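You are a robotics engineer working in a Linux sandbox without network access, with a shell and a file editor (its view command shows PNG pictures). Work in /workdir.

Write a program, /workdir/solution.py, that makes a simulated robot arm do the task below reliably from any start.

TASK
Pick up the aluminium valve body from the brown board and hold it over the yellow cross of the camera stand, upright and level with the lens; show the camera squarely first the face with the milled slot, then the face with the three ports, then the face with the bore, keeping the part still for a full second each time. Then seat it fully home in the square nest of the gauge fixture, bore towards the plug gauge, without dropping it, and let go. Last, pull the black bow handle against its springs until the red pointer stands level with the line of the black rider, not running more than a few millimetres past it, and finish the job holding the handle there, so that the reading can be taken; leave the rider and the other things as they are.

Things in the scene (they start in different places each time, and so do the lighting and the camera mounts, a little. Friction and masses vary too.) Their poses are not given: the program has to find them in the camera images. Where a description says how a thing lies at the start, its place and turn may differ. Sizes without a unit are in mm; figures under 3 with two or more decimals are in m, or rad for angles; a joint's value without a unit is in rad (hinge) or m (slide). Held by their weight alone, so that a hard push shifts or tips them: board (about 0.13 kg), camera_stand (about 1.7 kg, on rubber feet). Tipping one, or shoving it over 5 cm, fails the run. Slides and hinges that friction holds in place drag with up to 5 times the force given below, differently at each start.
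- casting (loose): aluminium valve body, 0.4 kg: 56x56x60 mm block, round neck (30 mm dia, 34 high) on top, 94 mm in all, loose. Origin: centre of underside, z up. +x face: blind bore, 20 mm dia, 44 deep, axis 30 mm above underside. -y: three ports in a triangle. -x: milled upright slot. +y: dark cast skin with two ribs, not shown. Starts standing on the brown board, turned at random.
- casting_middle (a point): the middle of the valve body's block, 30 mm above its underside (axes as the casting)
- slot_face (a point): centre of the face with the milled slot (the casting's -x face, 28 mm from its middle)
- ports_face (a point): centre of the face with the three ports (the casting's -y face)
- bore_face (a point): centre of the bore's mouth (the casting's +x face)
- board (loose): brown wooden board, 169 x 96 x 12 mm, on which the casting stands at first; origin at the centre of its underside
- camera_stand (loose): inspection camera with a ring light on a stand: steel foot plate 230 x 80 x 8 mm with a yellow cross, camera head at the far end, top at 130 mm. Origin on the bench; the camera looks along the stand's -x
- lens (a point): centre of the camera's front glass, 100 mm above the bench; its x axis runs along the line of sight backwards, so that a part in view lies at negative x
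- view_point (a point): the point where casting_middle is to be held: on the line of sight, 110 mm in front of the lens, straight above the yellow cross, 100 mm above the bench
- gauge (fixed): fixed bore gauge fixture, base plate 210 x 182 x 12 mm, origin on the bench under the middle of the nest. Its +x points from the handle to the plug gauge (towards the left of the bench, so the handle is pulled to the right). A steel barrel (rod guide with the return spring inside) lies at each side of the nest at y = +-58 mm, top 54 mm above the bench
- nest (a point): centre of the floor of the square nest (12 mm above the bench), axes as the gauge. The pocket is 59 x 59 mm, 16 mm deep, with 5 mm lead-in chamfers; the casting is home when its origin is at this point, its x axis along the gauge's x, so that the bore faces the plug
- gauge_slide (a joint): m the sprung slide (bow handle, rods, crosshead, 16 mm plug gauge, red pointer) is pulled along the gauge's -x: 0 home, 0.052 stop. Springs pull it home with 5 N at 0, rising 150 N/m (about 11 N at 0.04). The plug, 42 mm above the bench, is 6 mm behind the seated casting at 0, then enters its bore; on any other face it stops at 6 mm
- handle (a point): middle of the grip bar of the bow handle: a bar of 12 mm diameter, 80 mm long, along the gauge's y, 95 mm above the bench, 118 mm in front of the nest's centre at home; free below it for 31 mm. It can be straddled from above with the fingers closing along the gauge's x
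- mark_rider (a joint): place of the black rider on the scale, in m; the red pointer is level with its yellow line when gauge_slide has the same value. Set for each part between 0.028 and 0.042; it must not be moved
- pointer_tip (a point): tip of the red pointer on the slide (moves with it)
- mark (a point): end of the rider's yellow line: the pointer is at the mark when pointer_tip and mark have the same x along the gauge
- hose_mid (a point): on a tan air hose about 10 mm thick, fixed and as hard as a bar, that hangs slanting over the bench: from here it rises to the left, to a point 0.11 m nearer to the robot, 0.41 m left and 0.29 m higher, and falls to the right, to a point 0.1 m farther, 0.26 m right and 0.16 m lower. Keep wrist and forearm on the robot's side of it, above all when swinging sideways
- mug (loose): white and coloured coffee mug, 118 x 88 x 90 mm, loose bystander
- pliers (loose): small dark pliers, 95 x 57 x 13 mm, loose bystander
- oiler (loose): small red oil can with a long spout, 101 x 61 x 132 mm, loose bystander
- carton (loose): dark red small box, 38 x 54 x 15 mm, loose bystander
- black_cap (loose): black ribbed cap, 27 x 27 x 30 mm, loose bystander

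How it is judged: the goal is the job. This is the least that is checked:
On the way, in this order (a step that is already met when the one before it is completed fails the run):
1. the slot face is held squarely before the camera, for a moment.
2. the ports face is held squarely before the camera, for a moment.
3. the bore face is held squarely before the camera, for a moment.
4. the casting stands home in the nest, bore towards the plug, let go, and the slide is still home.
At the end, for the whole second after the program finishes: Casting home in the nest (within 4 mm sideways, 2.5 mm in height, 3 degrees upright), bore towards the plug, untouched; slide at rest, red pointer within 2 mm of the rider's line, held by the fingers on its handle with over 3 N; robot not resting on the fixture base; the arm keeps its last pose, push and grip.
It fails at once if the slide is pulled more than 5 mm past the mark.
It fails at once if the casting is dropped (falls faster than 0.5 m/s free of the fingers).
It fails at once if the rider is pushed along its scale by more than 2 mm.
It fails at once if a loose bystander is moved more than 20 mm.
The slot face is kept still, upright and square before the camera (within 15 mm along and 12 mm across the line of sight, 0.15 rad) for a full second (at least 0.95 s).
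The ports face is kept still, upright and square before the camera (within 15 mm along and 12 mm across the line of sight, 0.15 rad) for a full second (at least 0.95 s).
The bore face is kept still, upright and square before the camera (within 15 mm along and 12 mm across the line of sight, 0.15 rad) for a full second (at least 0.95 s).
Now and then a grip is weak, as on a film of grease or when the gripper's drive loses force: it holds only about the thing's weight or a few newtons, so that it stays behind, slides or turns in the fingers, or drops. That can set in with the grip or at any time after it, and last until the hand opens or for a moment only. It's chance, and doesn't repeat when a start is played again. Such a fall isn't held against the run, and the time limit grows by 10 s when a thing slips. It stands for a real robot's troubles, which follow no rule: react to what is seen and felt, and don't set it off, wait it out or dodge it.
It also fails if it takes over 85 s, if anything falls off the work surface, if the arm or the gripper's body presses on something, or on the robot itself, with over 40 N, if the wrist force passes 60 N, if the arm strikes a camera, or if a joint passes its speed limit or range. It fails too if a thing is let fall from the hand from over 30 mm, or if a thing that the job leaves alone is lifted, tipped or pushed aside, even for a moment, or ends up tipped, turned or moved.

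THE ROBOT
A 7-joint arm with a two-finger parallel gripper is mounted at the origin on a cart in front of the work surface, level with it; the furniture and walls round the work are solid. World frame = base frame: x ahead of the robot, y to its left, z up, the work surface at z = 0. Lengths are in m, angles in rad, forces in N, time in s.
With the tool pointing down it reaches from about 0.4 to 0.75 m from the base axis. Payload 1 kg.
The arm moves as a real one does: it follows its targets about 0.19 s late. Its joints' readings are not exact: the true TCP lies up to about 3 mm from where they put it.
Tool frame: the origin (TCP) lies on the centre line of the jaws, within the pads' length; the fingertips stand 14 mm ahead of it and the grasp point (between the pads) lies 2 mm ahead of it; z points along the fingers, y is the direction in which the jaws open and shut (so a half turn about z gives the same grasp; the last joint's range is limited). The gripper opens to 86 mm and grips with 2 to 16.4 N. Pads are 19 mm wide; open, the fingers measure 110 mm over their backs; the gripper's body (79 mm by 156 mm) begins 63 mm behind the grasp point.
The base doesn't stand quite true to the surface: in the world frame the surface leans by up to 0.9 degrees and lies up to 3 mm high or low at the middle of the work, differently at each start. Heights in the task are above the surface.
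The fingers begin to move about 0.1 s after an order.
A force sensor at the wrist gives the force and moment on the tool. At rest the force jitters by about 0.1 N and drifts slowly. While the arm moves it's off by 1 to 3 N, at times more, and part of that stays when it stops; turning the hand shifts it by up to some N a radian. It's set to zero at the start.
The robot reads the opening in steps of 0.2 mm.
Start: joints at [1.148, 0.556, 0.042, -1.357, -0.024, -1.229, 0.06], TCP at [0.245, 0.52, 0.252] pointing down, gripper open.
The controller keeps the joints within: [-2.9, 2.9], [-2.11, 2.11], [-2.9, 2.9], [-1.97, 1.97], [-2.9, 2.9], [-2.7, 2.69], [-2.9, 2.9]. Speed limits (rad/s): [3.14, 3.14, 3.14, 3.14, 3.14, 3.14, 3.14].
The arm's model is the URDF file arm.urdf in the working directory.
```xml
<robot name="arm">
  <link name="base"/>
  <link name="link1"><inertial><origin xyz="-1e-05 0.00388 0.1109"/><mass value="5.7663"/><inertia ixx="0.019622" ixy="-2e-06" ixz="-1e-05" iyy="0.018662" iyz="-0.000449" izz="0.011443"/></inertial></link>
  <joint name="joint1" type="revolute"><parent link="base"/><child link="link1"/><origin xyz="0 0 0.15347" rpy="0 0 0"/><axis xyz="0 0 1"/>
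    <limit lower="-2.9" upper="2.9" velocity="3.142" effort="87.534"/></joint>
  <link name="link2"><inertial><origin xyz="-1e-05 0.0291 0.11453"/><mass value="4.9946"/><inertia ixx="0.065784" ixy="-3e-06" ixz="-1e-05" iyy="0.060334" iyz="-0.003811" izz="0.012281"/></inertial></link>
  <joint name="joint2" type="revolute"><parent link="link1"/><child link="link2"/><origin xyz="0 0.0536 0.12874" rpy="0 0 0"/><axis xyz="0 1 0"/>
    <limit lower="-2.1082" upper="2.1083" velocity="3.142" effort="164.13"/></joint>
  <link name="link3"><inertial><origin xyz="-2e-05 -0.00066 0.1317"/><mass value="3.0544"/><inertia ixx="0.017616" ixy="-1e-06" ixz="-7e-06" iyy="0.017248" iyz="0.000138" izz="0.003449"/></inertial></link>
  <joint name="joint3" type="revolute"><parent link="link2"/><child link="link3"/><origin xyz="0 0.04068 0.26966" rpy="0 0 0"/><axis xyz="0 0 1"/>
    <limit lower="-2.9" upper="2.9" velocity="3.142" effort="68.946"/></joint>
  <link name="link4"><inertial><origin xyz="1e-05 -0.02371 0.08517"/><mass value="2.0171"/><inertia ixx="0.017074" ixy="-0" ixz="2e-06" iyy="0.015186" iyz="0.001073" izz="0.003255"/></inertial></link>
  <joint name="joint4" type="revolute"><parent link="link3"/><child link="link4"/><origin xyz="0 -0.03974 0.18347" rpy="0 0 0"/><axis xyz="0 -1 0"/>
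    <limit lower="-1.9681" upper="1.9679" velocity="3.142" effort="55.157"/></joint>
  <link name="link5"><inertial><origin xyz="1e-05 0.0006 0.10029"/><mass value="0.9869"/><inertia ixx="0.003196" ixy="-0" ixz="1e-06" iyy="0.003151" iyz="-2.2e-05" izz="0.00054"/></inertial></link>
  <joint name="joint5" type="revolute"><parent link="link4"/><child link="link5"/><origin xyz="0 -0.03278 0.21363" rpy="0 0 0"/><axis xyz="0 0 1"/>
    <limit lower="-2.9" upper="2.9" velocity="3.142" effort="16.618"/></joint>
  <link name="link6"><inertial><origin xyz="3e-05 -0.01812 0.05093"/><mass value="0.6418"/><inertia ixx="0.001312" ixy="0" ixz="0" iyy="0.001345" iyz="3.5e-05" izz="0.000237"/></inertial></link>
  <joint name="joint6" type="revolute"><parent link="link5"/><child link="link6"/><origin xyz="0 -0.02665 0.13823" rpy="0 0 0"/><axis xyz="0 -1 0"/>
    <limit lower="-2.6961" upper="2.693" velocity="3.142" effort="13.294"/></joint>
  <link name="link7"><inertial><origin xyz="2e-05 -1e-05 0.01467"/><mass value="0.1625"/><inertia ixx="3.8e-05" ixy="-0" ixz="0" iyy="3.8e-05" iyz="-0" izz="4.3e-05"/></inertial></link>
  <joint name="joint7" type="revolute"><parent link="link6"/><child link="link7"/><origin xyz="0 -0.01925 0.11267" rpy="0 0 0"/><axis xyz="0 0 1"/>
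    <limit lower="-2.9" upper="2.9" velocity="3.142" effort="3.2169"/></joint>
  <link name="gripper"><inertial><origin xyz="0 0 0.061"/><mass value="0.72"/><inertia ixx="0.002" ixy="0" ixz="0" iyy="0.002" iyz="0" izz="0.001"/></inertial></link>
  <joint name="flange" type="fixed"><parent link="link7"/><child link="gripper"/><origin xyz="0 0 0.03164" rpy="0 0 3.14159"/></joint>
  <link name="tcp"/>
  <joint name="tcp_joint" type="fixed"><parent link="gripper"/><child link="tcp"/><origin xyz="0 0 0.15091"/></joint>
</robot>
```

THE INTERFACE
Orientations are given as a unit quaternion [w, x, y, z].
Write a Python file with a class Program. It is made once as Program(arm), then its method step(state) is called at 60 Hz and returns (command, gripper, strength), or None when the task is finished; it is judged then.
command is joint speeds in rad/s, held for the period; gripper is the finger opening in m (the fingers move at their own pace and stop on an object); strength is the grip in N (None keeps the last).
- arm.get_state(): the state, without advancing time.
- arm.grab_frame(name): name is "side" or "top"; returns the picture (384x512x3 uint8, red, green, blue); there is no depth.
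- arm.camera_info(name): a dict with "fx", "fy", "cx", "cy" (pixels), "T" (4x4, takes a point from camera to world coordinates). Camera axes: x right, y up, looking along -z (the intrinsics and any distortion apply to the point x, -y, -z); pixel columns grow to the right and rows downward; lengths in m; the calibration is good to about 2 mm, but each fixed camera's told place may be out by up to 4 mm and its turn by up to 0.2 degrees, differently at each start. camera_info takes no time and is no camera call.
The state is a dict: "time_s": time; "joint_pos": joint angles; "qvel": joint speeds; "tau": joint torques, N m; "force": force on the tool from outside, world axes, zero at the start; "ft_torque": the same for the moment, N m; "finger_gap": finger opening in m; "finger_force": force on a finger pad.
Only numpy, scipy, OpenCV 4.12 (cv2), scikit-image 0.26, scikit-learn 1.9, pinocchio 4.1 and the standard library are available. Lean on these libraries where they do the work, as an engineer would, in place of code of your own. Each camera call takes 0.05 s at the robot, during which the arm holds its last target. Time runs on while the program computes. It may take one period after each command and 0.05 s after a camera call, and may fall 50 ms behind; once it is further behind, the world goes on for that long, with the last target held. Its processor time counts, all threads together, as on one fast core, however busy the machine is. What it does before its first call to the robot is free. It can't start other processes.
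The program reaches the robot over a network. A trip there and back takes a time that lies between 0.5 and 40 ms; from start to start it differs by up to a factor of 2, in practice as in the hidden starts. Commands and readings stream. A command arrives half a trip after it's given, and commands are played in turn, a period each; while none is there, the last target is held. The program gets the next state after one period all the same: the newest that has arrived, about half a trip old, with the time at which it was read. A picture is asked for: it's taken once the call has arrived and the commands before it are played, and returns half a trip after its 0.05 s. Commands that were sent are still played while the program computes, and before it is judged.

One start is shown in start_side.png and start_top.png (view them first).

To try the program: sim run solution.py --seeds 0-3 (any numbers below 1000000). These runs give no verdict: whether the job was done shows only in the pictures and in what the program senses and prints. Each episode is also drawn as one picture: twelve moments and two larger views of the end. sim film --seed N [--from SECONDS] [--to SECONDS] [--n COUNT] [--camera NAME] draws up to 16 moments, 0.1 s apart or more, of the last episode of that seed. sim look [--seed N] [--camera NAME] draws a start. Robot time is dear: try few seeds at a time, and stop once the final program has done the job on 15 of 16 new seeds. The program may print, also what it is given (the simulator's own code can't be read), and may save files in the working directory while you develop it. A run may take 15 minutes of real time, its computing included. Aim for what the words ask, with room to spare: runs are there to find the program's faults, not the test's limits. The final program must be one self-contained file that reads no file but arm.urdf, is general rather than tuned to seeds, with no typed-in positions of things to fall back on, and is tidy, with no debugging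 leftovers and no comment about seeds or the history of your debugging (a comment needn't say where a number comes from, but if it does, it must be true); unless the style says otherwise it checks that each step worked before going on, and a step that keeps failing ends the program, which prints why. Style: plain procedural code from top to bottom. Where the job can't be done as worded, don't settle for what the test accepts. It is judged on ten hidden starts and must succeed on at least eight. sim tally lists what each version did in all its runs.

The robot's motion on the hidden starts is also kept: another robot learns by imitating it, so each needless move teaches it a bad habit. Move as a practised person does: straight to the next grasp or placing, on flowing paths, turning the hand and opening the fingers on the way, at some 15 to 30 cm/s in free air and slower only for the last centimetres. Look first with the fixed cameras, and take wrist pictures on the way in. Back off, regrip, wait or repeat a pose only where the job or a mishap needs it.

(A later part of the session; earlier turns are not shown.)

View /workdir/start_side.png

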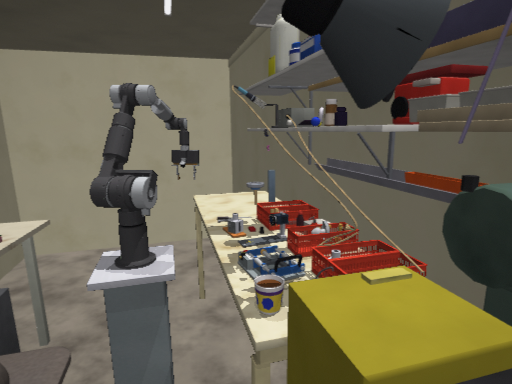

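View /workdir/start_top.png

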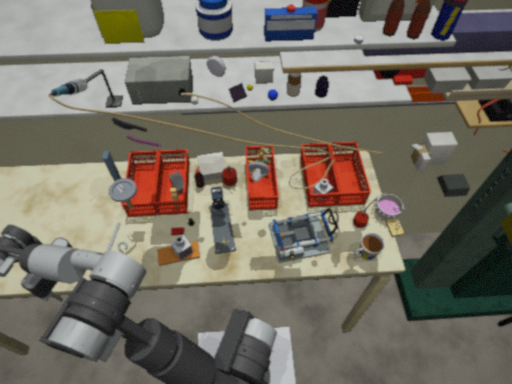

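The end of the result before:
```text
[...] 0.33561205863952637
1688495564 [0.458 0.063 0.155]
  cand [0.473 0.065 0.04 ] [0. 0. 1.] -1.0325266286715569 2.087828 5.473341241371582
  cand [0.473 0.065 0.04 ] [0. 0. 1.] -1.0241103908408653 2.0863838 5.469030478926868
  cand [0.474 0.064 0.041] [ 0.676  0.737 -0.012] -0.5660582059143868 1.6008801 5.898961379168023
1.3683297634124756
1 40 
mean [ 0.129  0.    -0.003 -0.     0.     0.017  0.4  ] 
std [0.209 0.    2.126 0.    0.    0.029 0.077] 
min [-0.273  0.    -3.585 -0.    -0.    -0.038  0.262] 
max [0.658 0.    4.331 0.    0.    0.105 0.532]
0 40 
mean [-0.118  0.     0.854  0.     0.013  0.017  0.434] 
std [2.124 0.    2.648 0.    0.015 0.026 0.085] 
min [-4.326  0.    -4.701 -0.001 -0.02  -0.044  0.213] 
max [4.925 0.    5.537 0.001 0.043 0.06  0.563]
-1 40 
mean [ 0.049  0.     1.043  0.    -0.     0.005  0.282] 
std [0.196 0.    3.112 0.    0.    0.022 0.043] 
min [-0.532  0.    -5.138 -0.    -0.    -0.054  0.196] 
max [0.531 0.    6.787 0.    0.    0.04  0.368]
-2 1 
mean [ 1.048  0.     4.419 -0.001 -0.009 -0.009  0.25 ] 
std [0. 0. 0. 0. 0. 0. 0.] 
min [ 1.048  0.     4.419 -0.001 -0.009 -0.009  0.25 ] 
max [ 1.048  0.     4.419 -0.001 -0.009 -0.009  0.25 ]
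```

```bash
cd /workdir && cat -n solution.py | sed -n 1,480p
```

```bash
cd /workdir && cat -n solution.py | sed -n 480,1000p
```

```bash
cd /workdir && cat dev/wrap.py dev/fault.py dev/pl.py dev/phase.txt; sim tally
```

```text
     1	"""Inspect a valve body before a camera, seat it in a bore gauge and pull the gauge to its mark.
     2	
     3	The things are found by fitting rendered drawings of them to the two cameras' pictures. The hand
     4	is fitted in the same way, which ties the cameras to the arm's own coordinates. The job itself,
     5	at the end of the file, is a generator that yields one command per control period.
     6	"""
     7	import os
     8	from collections import deque
     9	from types import SimpleNamespace
    10	
    11	import cv2
    12	import numpy as np
    13	import pinocchio as pin
    14	from scipy.optimize import least_squares
    15	
    16	cv2.setNumThreads(1)
    17	
    18	PERIOD = 1 / 60
    19	START_JOINTS = np.array([1.148, 0.556, 0.042, -1.357, -0.024, -1.229, 0.06])
    20	JOINT_RANGE = np.array([2.9, 2.1, 2.9, 1.96, 2.9, 2.69, 2.9]) - 0.01
    21	JOINT_SPEED = 2.6
    22	JOINT_STIFFNESS = np.array([950, 2500, 650, 220, 120, 155, 200])    # N m / rad
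    23	TRAVEL_SPEED = 0.19      # mean speed in free air
    24	TURN_SPEED = 1.35        # mean turning speed of the hand
    25	ELBOW = -0.7             # joint 3: swings the elbow out of the top camera's view of the work
    26	GRIP = 16.4
    27	CLEARANCE = 0.07         # height over the nest's floor at which the casting passes over the gauge
    28	NECK_HOLD = 53           # mm, TCP above the casting's middle when the neck is gripped
    29	UP = np.array([0.0, 0.0, 1.0])
    30	POINT_DOWN = np.diag([1.0, -1.0, -1.0, 1.0])
    31	LENS_BLUR = {"top": 0.8, "side": 0.35}    # pixels
    32	FACES = [("slot", np.pi), ("ports", np.pi / 2), ("bore", 0.0)]    # casting's yaw on the stand
    33	
    34	URDF = os.path.join(os.path.dirname(os.path.abspath(__file__)), "arm.urdf")
    35	MODEL = pin.buildModelFromUrdf(URDF if os.path.exists(URDF) else "arm.urdf")
    36	DATA = MODEL.createData()
    37	TCP = MODEL.getFrameId("tcp")
    38	
    39	robot = SimpleNamespace()    # the arm, its newest state and what has been commanded
    40	scene = SimpleNamespace()    # what is known about the cameras and the things
    41	
    42	
    43	class Mishap(Exception):
    44	    """A step went wrong and may be tried again."""
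    45	
    46	
    47	class Failure(Exception):
    48	    """The job can't go on."""
    49	
    50	
    51	# ---------------------------------------------------------------- geometry
    52	
    53	def frame(origin, yaw=0.0):
    54	    T = np.eye(4)
    55	    T[:3, :3] = pin.exp3(yaw * UP)
    56	    T[:3, 3] = origin
    57	    return T
    58	
    59	
    60	def turned(T, rotation_vector):
    61	    T = T.copy()
    62	    T[:3, :3] = pin.exp3(np.asarray(rotation_vector, float)) @ T[:3, :3]
    63	    return T
    64	
    65	
    66	def heading(T):
    67	    return np.arctan2(T[1, 0], T[0, 0])
    68	
    69	
    70	def wrap(angle):
    71	    return (angle + np.pi) % (2 * np.pi) - np.pi
    72	
    73	
    74	def place(T, millimetres):
    75	    return 1e-3 * np.asarray(millimetres, float) @ T[:3, :3].T + T[:3, 3]
    76	
    77	
    78	def tool_pose(joints):
    79	    pin.framesForwardKinematics(MODEL, DATA, joints)
    80	    return DATA.oMf[TCP].homogeneous
    81	
    82	
    83	def project(camera, points):
    84	    p = (points - camera["T"][:3, 3]) @ camera["T"][:3, :3]
    85	    return np.stack([camera["cx"] - camera["fx"] * p[..., 0] / p[..., 2],
    86	                     camera["cy"] + camera["fy"] * p[..., 1] / p[..., 2]], -1)
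    87	
    88	
    89	# ---------------------------------------------------------------- drawings of the things, in mm
    90	# Shapes of the same stuff share a colour, which is fitted to each picture; tone darkens it.
    91	
    92	def box(stuff, x0, x1, y0, y1, z0, z1, tone=1.0):
    93	    corners = np.sort(np.array([[x0, y0, z0], [x1, y1, z1]], "f4"), axis=0)
    94	    return stuff, tone, corners[0], corners[1], 0.0
    95	
    96	
    97	def rod(stuff, a, b, radius, tone=1.0):
    98	    return stuff, tone, np.array(a, "f4"), np.array(b, "f4"), radius
    99	
   100	
   101	def draw_gauge(slide=0.0, mark=35.0):
   102	    s, r = -slide, 100 - mark
   103	    shapes = [
   104	        box("plate", -91, 119, -84, 98, 0, 12),
   105	        box("plate", 23.7, 116, 73, 96.7, 12, 51.7),
   106	        box("scale", 23.7, 116, 73, 85.8, 51.7, 52.2),
   107	        box("black", r - 6.8, r + 6.8, 86.4, 100.8, 51.7, 63),
   108	        box("black", r - 6.8, r + 6.8, 98.5, 100.8, 33, 51.7),
   109	        box("line", r - 3, r + 3, 86.4, 98.8, 63, 63.3),
   110	        rod("brass", (r, 100.8, 47), (r, 109, 47), 4.7),
   111	        box("blue", s + 93.7, s + 106.7, -67, 67, 30.7, 54.8),
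   112	        box("blue", s - 104, s - 94, -67.4, 67.4, 28.4, 54.7),
   113	        box("red", s + 96, s + 104, 62.7, 73.6, 52.4, 59.4),
   114	        box("red", s + 97.3, s + 102.7, 73.6, 79.5, 52.4, 59.4),
   115	        rod("steel", (s + 34, 0, 42), (s + 94, 0, 42), 8),
   116	        rod("brass", (s + 84.3, 0, 42), (s + 94, 0, 42), 12.6),
   117	        rod("black", (s - 118, -41, 95), (s - 118, 41, 95), 6)]
   118	    for k in (-1, 1):
   119	        y = 58 * k
   120	        shapes += [
   121	            rod("steel", (-49.5, y, 42), (49.5, y, 42), 12),
   122	            rod("steel", (s - 107.7, y, 42), (s + 112.6, y, 42), 7.6),
   123	            rod("black", (s - 99.6, 46 * k, 49.4), (s - 111.5, 46 * k, 87), 5.1),
   124	            rod("black", (s - 111.5, 46 * k, 85), (s - 118, 40 * k, 96), 5.1)]
   125	        for inner, top in ((29.5, 24), (32.5, 28)):
   126	            shapes += [box("nest", k * inner, k * 45, -49.4, 49.4, 12, top),
   127	                       box("nest", -45, 45, k * inner, k * 49.4, 12, top)]
   128	        for x in (-36, 36):
   129	            shapes += [box("blue", x - 7, x + 7, y - 12, y + 12, 12, 46.6),
   130	                       box("blue", x - 7, x + 7, y - 6.2, y + 6.2, 46.6, 54)]
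   131	    return shapes
   132	
   133	
   134	def draw_stand():
   135	    """The origin lies under the yellow cross."""
   136	    return [
   137	        box("plate", -45, 185, -40, 40, 1, 8),
   138	        box("cross", -20, 20, -2.2, 2.2, 8, 8.3),
   139	        box("cross", -2.2, 2.2, -20, 20, 8, 8.3),
   140	        rod("steel", (-34.6, 29.6, 8), (-34.6, 29.6, 10), 3.4),
   141	        rod("steel", (-34.6, -29.6, 8), (-34.6, -29.6, 10), 3.4),
   142	        box("steel", 152.5, 186.5, -17, 17, 8, 18),
   143	        rod("steel", (169.5, 0, 8), (169.5, 0, 80), 9.6),
   144	        box("head", 130, 190, -21, 21, 79.5, 121.4),
   145	        box("steel", 164.4, 176, -16.5, 16.5, 121.4, 129.6),
   146	        rod("black", (109, 0, 100), (124, 0, 100), 25.6),
   147	        rod("black", (124, 0, 100), (130, 0, 100), 15)]
   148	
   149	
   150	def draw_casting(faces=True):
   151	    """The origin is the middle of the block. The bore is as bright as its face and doesn't show."""
   152	    shapes = [box("metal", -28, 28, -28, 28, -30, 30),
   153	              rod("metal", (0, 0, 30), (0, 0, 64), 15),
   154	              rod("metal", (0, 0, 64), (0, 0, 64.2), 7, tone=0.15)]
   155	    if faces:
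   156	        shapes += [box("metal", -28.1, -28, -6, 6, -23, 22.3, tone=0.35),
   157	                   box("metal", -27.5, 27.5, 28, 28.3, -29.5, 29.5, tone=0.57)]
   158	        shapes += [rod("metal", (x, -28, z), (x, -28.2, z), 5.1, tone=0.3)
   159	                   for x, z in ((0, 12.5), (-13, -12.5), (13, -12.5))]
   160	    return shapes
   161	
   162	
   163	def draw_hand():
   164	    """The gripper's body and the wrist behind it, in the tool frame."""
   165	    shapes = [rod("flange", (0, 0, -180.7), (0, 0, -148), 24.6),
   166	              rod("body", (0, 0, -258), (0, 0, -180.7), 25.8),
   167	              box("bracket", -54.4, -20, -11, 11, -97, -78.7),
   168	              rod("body", (-41, 0, -83.4), (-41, 0, -65), 10.8)]
   169	    for k, lid in ((-1, "left lid"), (1, "right lid")):
   170	        for stuff, inset, z0, z1 in (("body", 0, -147.8, -78.6), (lid, 2, -148.2, -147.8)):
   171	            shapes += [box(stuff, inset - 21.7, 21.7 - inset, 0, 59.5 * k, z0, z1),
   172	                       box(stuff, -4.5, 4.5, 0, (76.7 - inset) * k, z0, z1)]
   173	            shapes += [rod(stuff, (x, 59.5 * k, z0), (x, 59.5 * k, z1), 17.2 - inset) for x in (-4.5, 4.5)]
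   174	    return shapes
   175	
   176	
   177	def arm_outline(joints):
   178	    """Cylinders (end, end, radius in mm) round the upper arm, elbow, forearm and wrist."""
   179	    tool_pose(joints)
   180	    rods = [(3, (0, 0, -270), (0, 0, 110), 52),
   181	            (4, (0, 115, 0), (0, 0, 0), 52), (4, (0, 0, 0), (0, -64, 0), 42),
   182	            (5, (0, 0, -200), (0, 0, -50), 30), (5, (0, 0, -70), (0, 0, 110), 40),
   183	            (6, (0, 78, 0), (0, -40, 0), 42)]
   184	    return [(*place(DATA.oMi[j].homogeneous, [a, b]), r) for j, a, b, r in rods]
   185	
   186	
   187	def hand_outline(joints, gap):
   188	    T, y = tool_pose(joints), 500 * gap + 6
   189	    rods = [((0, k, -150), (0, k, -74), 26) for k in (-55, -20, 20, 55)]
   190	    rods += [((0, 0, -270), (0, 0, -150), 28), ((-40, 0, -105), (-40, 0, -66), 16),
   191	             ((0, y, -75), (0, y, 14), 9), ((0, -y, -75), (0, -y, 14), 9)]
   192	    return [(*place(T, [a, b]), r) for a, b, r in rods]
   193	
   194	
   195	# ---------------------------------------------------------------- rendering
   196	
   197	def blur(image, sigma):
   198	    return cv2.GaussianBlur(image, (0, 0), sigma, borderType=cv2.BORDER_REPLICATE)
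   199	
   200	
   201	def cover(camera, cylinders):
   202	    """The pixels that the cylinders hide."""
   203	    mask = np.zeros((384, 512), "u1")
   204	    angles = np.linspace(0, 2 * np.pi, 16, endpoint=False)
   205	    for a, b, radius in cylinders:
   206	        across = np.linalg.svd((b - a)[None])[2][1:]
   207	        rim = 1e-3 * radius * np.c_[np.cos(angles), np.sin(angles)] @ across
   208	        pixels = np.round(project(camera, np.r_[a + rim, b + rim])).astype("i4")
   209	        cv2.fillConvexPoly(mask, cv2.convexHull(pixels), 1)
   210	    return mask > 0
   211	
   212	
   213	def pixel_bounds(camera, shapes, T):
   214	    a, b = np.array([s[2] for s in shapes]), np.array([s[3] for s in shapes])
   215	    along = (b - a) ** 2 / ((b - a) ** 2).sum(1, keepdims=True)
   216	    swell = np.array([[s[4]] for s in shapes]) * np.sqrt(np.maximum(1 - along, 0))
   217	    lo, hi = np.minimum(a, b) - swell, np.maximum(a, b) + swell
   218	    corners = lo[:, None] + np.indices((2, 2, 2)).reshape(3, 8).T * (hi - lo)[:, None]
   219	    pixels = project(camera, place(T, corners))
   220	    return np.floor(pixels.min(1) + 0.5).astype(int), np.floor(pixels.max(1) + 1.5).astype(int)
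   221	
   222	
   223	def window(camera, shapes, T, margin):
   224	    lo, hi = pixel_bounds(camera, shapes, T)
   225	    return np.clip(lo.min(0) - margin, 0, (510, 382)), np.clip(hi.max(0) + margin, 2, (512, 384))
   226	
   227	
   228	def hit_box(eye, rays, lo, hi):
   229	    t0, t1 = (lo - eye)[:, None] / rays, (hi - eye)[:, None] / rays
   230	    entry = np.minimum(t0, t1)
   231	    t = entry.max(0)
   232	    return t, t < np.maximum(t0, t1).min(0), -np.sign(rays) * (entry == t)
   233	
   234	
   235	def hit_rod(eye, rays, a, b, radius):
   236	    length = np.linalg.norm(b - a)
   237	    axis = (b - a) / length
   238	    eye_along, rays_along = (eye - a) @ axis, axis @ rays
   239	    eye_across, across = eye - a - eye_along * axis, rays - axis[:, None] * rays_along
   240	    rate = (across * across).sum(0)
   241	    nearest = -(eye_across @ across) / rate
   242	    miss = eye_across[:, None] + nearest * across
   243	    half = np.sqrt((radius ** 2 - (miss * miss).sum(0)) / rate)
   244	    t0, t1 = -eye_along / rays_along, (length - eye_along) / rays_along
   245	    t = np.maximum(nearest - half, np.minimum(t0, t1))
   246	    normal = np.where(t > nearest - half, -np.sign(rays_along) * axis[:, None],
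   247	                      (miss - half * across) / radius)
   248	    return t, t < np.minimum(nearest + half, np.maximum(t0, t1)), normal
   249	
   250	
   251	def cast_rays(camera, shapes, T, lo, hi, n):
   252	    """For n x n rays per pixel of a window: the depth in mm, the shape hit (0: none) and its normal."""
   253	    i, j = np.divmod(np.arange(n * n), n)
   254	    u = np.arange(lo[0], hi[0])[None, :, None] + (i + (j + 0.5) / n) / n - 0.5
   255	    v = np.arange(lo[1], hi[1])[:, None, None] + (j + (n - i - 0.5) / n) / n - 0.5
   256	    x = ((u - camera["cx"]) / camera["fx"]).astype("f4")
   257	    y = ((camera["cy"] - v) / camera["fy"]).astype("f4")
   258	    C = (np.linalg.inv(T) @ camera["T"]).astype("f4")
   259	    eye, rays = 1e3 * C[:3, 3], np.stack([C[k, 0] * x + C[k, 1] * y - C[k, 2] for k in range(3)])
   260	    depth = np.full(rays.shape[1:], np.inf, "f4")
   261	    which, normals = np.zeros(depth.shape, int), np.zeros(rays.shape, "f4")
   262	    starts, ends = (np.maximum(c - lo, 0) for c in pixel_bounds(camera, shapes, T))
   263	    for k, (_, _, a, b, radius) in enumerate(shapes):
   264	        part = np.s_[..., starts[k, 1]:ends[k, 1], starts[k, 0]:ends[k, 0], :]
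   265	        size, some = depth[part].shape, rays[part].reshape(3, -1)
   266	        with np.errstate(all="ignore"):
   267	            t, hit, normal = hit_rod(eye, some, a, b, radius) if radius else hit_box(eye, some, a, b)
   268	        hit = hit.reshape(size) & (t.reshape(size) < depth[part])
   269	        np.copyto(depth[part], t.reshape(size), where=hit)
   270	        np.copyto(which[part], k + 1, where=hit)
   271	        np.copyto(normals[part], normal.reshape((3,) + size), where=hit)
   272	    return depth, which, normals
   273	
   274	
   275	def render(camera, shapes, T, lo, hi, n=3):
   276	    """Layers of which any lit picture of the drawing is a linear mix.
   277	
   278	    The first is the background's share of each pixel. Then each stuff has four: its share, and
   279	    that times the three components of its normal.
   280	    """
   281	    depth, which, normals = cast_rays(camera, shapes, T, lo, hi, n)
   282	    stuffs = sorted({s[0] for s in shapes})
   283	    stuff = np.array([0] + [stuffs.index(s[0]) for s in shapes])[which]
   284	    share = np.array([0.0] + [s[1] for s in shapes])[which].ravel() / n ** 2
   285	    h, w = depth.shape[:2]
   286	    cell = (np.arange(h * w).reshape(h, w, 1) * len(stuffs) + stuff).ravel()
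   287	    terms = [np.bincount(cell, share * f, h * w * len(stuffs)) for f in (1, *normals.reshape(3, -1))]
   288	    return np.dstack([(which == 0).mean(2), np.stack(terms, -1).reshape(h, w, -1)]).astype("f4")
   289	
   290	
   291	# ---------------------------------------------------------------- fitting drawings to pictures
   292	
   293	def compare(view, shift, shapes, T, variants, soft):
   294	    """Match a drawing, shifted by some pixels, with a picture; colours are fitted robustly.
   295	
   296	    Returns the normal equations for more shift and for steps towards each variant, and the misfit.
   297	    """
   298	    camera = dict(view, cx=view["cx"] + shift[0], cy=view["cy"] + shift[1])
   299	    lo, hi = window(camera, shapes, T, 5)
   300	    part = np.s_[lo[1]:hi[1], lo[0]:hi[0]]
   301	    sigma = np.hypot(LENS_BLUR[view["name"]], soft)
   302	    sharp = render(camera, shapes, T, lo, hi)
   303	    layers, image, free = blur(sharp, sigma), blur(view["image"][part], soft), ~view["hidden"][part]
   304	    used = (cv2.dilate((sharp[..., 0] < 0.9).astype("u1"), np.ones((5, 5))) > 0) & free
   305	    if used.sum() < 30:
   306	        return 0.0, 0.0, 7.0
   307	
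   308	    # What lies behind the thing is filled in from the pixels round it.
   309	    clear = np.dstack([image, np.ones_like(free, "f4")]) * ((layers[..., :1] > 0.96) & free[..., None])
   310	    around = blur(clear, 1.3 + soft) + 0.01 * blur(clear, 5)
   311	    behind = (around[..., :3] / (around[..., 3:] + 1e-9))[used]
   312	
   313	    A = layers[used][:, 1:].astype(float)
   314	    target = image[used] - layers[used][:, :1] * behind
   315	    ridge, weight = np.diag(np.tile([0.002, 0.05, 0.05, 0.05], A.shape[1] // 4)), np.ones(len(A))
   316	    for _ in range(3):
   317	        solver = np.linalg.inv((A.T * weight) @ A + ridge) @ (A.T * weight)
   318	        colours = solver @ target
   319	        residual = target - A @ colours
   320	        error = (residual ** 2).sum(1)
   321	        scale = 3 * max(np.median(error), 30.0)
   322	        weight = (1 + error / scale) ** -1.5
   323	
   324	    changes = [-np.gradient(layers, axis=1), -np.gradient(layers, axis=0)]
   325	    changes += [blur(render(camera, *variant, lo, hi) - sharp, sigma) for variant in variants]
   326	    J = np.array([c[used][:, 1:] @ colours + c[used][:, :1] * behind for c in changes])
   327	    root = np.sqrt(weight / scale)[:, None]
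   328	    J = ((J - A @ (solver @ J)) * root).reshape(len(J), -1)
   329	    return J @ J.T, J @ (residual * root).ravel(), np.log(error + 60).mean()
   330	
   331	
   332	def fit(views, draw, T, axes=(UP,), settings=(), softs=(2, 1.5, 1.2, 0.8, 0.6, 0.4, 0.4)):
   333	    """Fit a drawing's place in each picture, its turn about the axes, and its settings in mm.
   334	
   335	    Each round is one Gauss-Newton step on pictures blurred by the next of the softs.
   336	    """
   337	    settings, axes = np.array(settings, float), 0.05 * np.reshape(axes, (-1, 3))
   338	    shifts = np.zeros((len(views), 2))
   339	    for soft in softs:
   340	        shapes = draw(*settings)
   341	        variants = [(shapes, turned(T, axis)) for axis in axes]
   342	        variants += [(draw(*(settings + step)), T) for step in np.eye(len(settings))]
   343	        count = shifts.size + len(variants)
   344	        H, g, misfit = 0.05 * np.eye(count), np.zeros(count), 0.0
   345	        for i, view in enumerate(views):
   346	            rows = [2 * i, 2 * i + 1, *range(shifts.size, count)]
   347	            h, b, cost = compare(view, shifts[i], shapes, T, variants, soft)
   348	            H[np.ix_(rows, rows)] += h
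   349	            g[rows] += b
   350	            misfit += cost / len(views)
   351	        step = np.clip(1.3 * np.linalg.solve(H, g), -4, 4)
   352	        move, turn, change = np.split(step, [shifts.size, shifts.size + len(axes)])
   353	        shifts += np.clip(move, -1.5, 1.5).reshape(-1, 2)
   354	        T, settings = turned(T, turn @ axes), settings + change
   355	    return SimpleNamespace(
   356	        T=T, settings=settings, shifts=shifts, misfit=misfit,
   357	        pixels={v["name"]: project(v, T[:3, 3]) + s for v, s in zip(views, shifts)},
   358	        doubts=np.sqrt(np.diag(np.linalg.inv(H)))[:shifts.size].reshape(-1, 2))
   359	
   360	
   361	# ---------------------------------------------------------------- rough search
   362	
   363	def plan_view(top, height):
   364	    """The top picture laid out on a level plane over the arm's reach, 4 mm to a cell."""
   365	    X, Y = np.meshgrid(np.arange(0.3, 0.7, 0.004), np.arange(-0.5, 0.5, 0.004))
   366	    points = np.dstack([X, Y, np.full_like(X, height)])
   367	    plan = cv2.remap(top["image"], project(top, points).astype("f4"), None, cv2.INTER_LINEAR,
   368	                     borderMode=cv2.BORDER_REPLICATE)
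   369	    return plan, points
   370	
   371	
   372	def patch_mean(plan, yaw, *rectangles):
   373	    """For each cell, the mean over some rectangles (in mm) laid round it and turned by yaw."""
   374	    gx, gy = np.meshgrid(*[np.arange(-120, 121, 4)] * 2)
   375	    x, y = np.cos(yaw) * gx + np.sin(yaw) * gy, np.cos(yaw) * gy - np.sin(yaw) * gx
   376	    kernel = sum(np.clip(np.minimum(x - x0, x1 - x) / 4 + 0.5, 0, 1)
   377	                 * np.clip(np.minimum(y - y0, y1 - y) / 4 + 0.5, 0, 1) for x0, x1, y0, y1 in rectangles)
   378	    return cv2.filter2D(plan, -1, (kernel / kernel.sum()).astype("f4"), borderType=cv2.BORDER_REPLICATE)
   379	
   380	
   381	def best_place(what, scores, least, points, yaws):
   382	    k, row, column = np.unravel_index(np.argmax(scores), np.shape(scores))
   383	    if scores[k][row, column] < least:
   384	        raise Failure(f"the {what} is not to be seen")
   385	    return frame((*points[row, column, :2], 0), yaws[k])
   386	
   387	
   388	def spot_gauge(top):
   389	    """By its blue crossheads and posts; its x axis points to the left."""
   390	    plan, points = plan_view(top, 0.052)
   391	    blue = np.clip((plan[..., 2] - plan[..., 0]) / (plan[..., 2] + plan[..., 0] + 20), 0, 0.4)
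   392	    parts = [(95, 105, -60, 55), (-104, -94, -60, 60)]
   393	    parts += [(x - 6, x + 6, y - 6, y + 6) for x in (-36, 36) for y in (-58, 58)]
   394	    yaws = np.pi / 2 + np.arange(-0.8, 0.81, 0.08)
   395	    return best_place("gauge", [patch_mean(blue, yaw, *parts) for yaw in yaws], 0.04, points, yaws)
   396	
   397	
   398	def spot_stand(top):
   399	    """By its dark plate, with bright bench on three sides, and the yellow cross."""
   400	    plan, points = plan_view(top, 0.009)
   401	    light = np.log(plan.max(2) + 5)
   402	    yellow = (plan[..., :2].min(2) - plan[..., 2]) / (plan.max(2) + 10)
   403	    cross = np.clip(yellow - blur(yellow, 3), -0.05, 0.15)
   404	    scores, yaws = [], np.arange(-0.64, 0.65, 0.08)
   405	    for yaw in yaws:
   406	        bench = [patch_mean(light, yaw, side)
   407	                 for side in ((-58, -48, -40, 40), (-40, 100, 44, 54), (-40, 100, -54, -44))]
   408	        scores.append(np.min(bench, 0) + 0.3 * np.mean(bench, 0)
   409	                      - 1.3 * patch_mean(light, yaw, (-40, 100, -38, 38))
   410	                      + 5 * patch_mean(cross, yaw, (-20, 20, -2, 2), (-2, 2, -20, 20)))
   411	    return best_place("camera stand", scores, 0.5, points, yaws)
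   412	
   413	
   414	def spot_board(top):
   415	    """By the largest patch of orange-brown."""
   416	    plan, points = plan_view(top, 0.012)
   417	    r, g, b = cv2.split(plan)
   418	    brown = (g - b > 0.35 * (r - b)) & (g - b < 0.68 * (r - b)) & (b < 0.65 * r)
   419	    brown = cv2.morphologyEx(brown.astype("f4"), cv2.MORPH_OPEN, np.ones((3, 3)))
   420	    amount = cv2.GaussianBlur(brown, (0, 0), 14, borderType=cv2.BORDER_CONSTANT)
   421	    return best_place("board", [amount], 0.04, points, [0.0])[:3, 3]
   422	
   423	
   424	def likeness(view, shapes, T, points):
   425	    """How well the picture shows the grey casting, turned like T, at each of the points."""
   426	    lo, hi = window(view, shapes, T, 3)
   427	    layers = blur(render(view, shapes, T, lo, hi, n=2), 0.8)
   428	    inside = 1 - layers[..., 0]
   429	    core, ring = (inside > 0.85).astype("f4"), np.clip(blur(inside, 1.5) - inside, 0, None)
   430	    shade = core * (layers[..., 1] + layers[..., 2:] @ T[2, :3].astype("f4"))
   431	    corner = project(view, points) + lo - project(view, T[:3, 3])
   432	    start = np.maximum(np.floor(corner.min((0, 1))), 0).astype(int)
   433	    end = np.ceil(corner.max((0, 1))).astype(int) + hi - lo + 1
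   434	    part = np.s_[start[1]:end[1], start[0]:end[0]]
   435	    r, g, b = cv2.split(view["image"][part])
   436	    free = (~view["hidden"][part]).astype("f4")
   437	    light, warm = (r + g + b) / 384 - 1, np.clip(10 * (r - b) / (r + b + 20), 0, 1)
   438	
   439	    def mean(image, template, weight=core):
   440	        return cv2.matchTemplate(image * free, template / weight.sum(), cv2.TM_CCORR)
   441	
   442	    seen = mean(1, core) + 1e-3
   443	    m_light, m_shade = mean(light, core), mean(1, shade)
   444	    both = mean(light, shade) - m_light * m_shade / seen
   445	    spread = (mean(light ** 2, core) - m_light ** 2 / seen) * (mean(1, shade ** 2) - m_shade ** 2 / seen)
   446	    score = seen * both / np.sqrt(np.abs(spread) + 1e-5) + 0.6 * (1 - seen)
   447	    score += 0.6 * (mean(warm, ring, ring) - mean(warm, core))
   448	    if "unchanged" in view:
   449	        score -= 0.8 * mean(view["unchanged"][part], core)
   450	    return cv2.remap(score, (corner - start).astype("f4"), None, cv2.INTER_LINEAR,
   451	                     borderMode=cv2.BORDER_REPLICATE)
   452	
   453	
   454	def fit_casting(views, T, axes, trust=0.0):
   455	    """Try all four quarter turns about the neck, and polish the best. Trust favours the given one."""
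   456	    fits = [fit(views, draw_casting, turned(T, k * np.pi / 2 * T[:3, 2]), axes, softs=(0.8, 0.6, 0.4, 0.4))
   457	            for k in range(4)]
   458	    fits[0].misfit -= trust
   459	    best = min(fits, key=lambda found: found.misfit)
   460	    scene.dbg=[f.misfit for f in fits]
   461	    return fit(views, draw_casting, best.T, axes, softs=(0.8, 0.6, 0.4, 0.4, 0.3, 0.3))
   462	
   463	
   464	def best_likeness(views, shapes, attitudes, near, reach, heights):
   465	    """The pose, among the attitudes and the places round near, that both pictures agree on best."""
   466	    offsets = np.arange(-reach, reach + 1e-6, 0.0035)
   467	    points = np.stack(np.meshgrid(offsets, offsets, heights), -1).reshape(len(offsets), -1, 3) + near
   468	    best, best_score = None, -np.inf
   469	    for attitude in attitudes:
   470	        T = turned(frame(near + np.mean(heights) * UP), pin.log3(attitude))
   471	        score = sum(likeness(view, shapes, T, points) for view in views)
   472	        if score.max() > best_score:
   473	            T[:3, 3] = points.reshape(-1, 3)[score.argmax()]
   474	            best, best_score = T, score.max()
   475	    return best, best_score
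   476	
   477	
   478	def find_casting_on_board(views, board):
   479	    attitudes = [pin.exp3(yaw * UP) for yaw in np.arange(0, 2 * np.pi, np.pi / 8)]
   480	    T, score = best_likeness(views, draw_casting(), attitudes, board, 0.12, [0.042])
```

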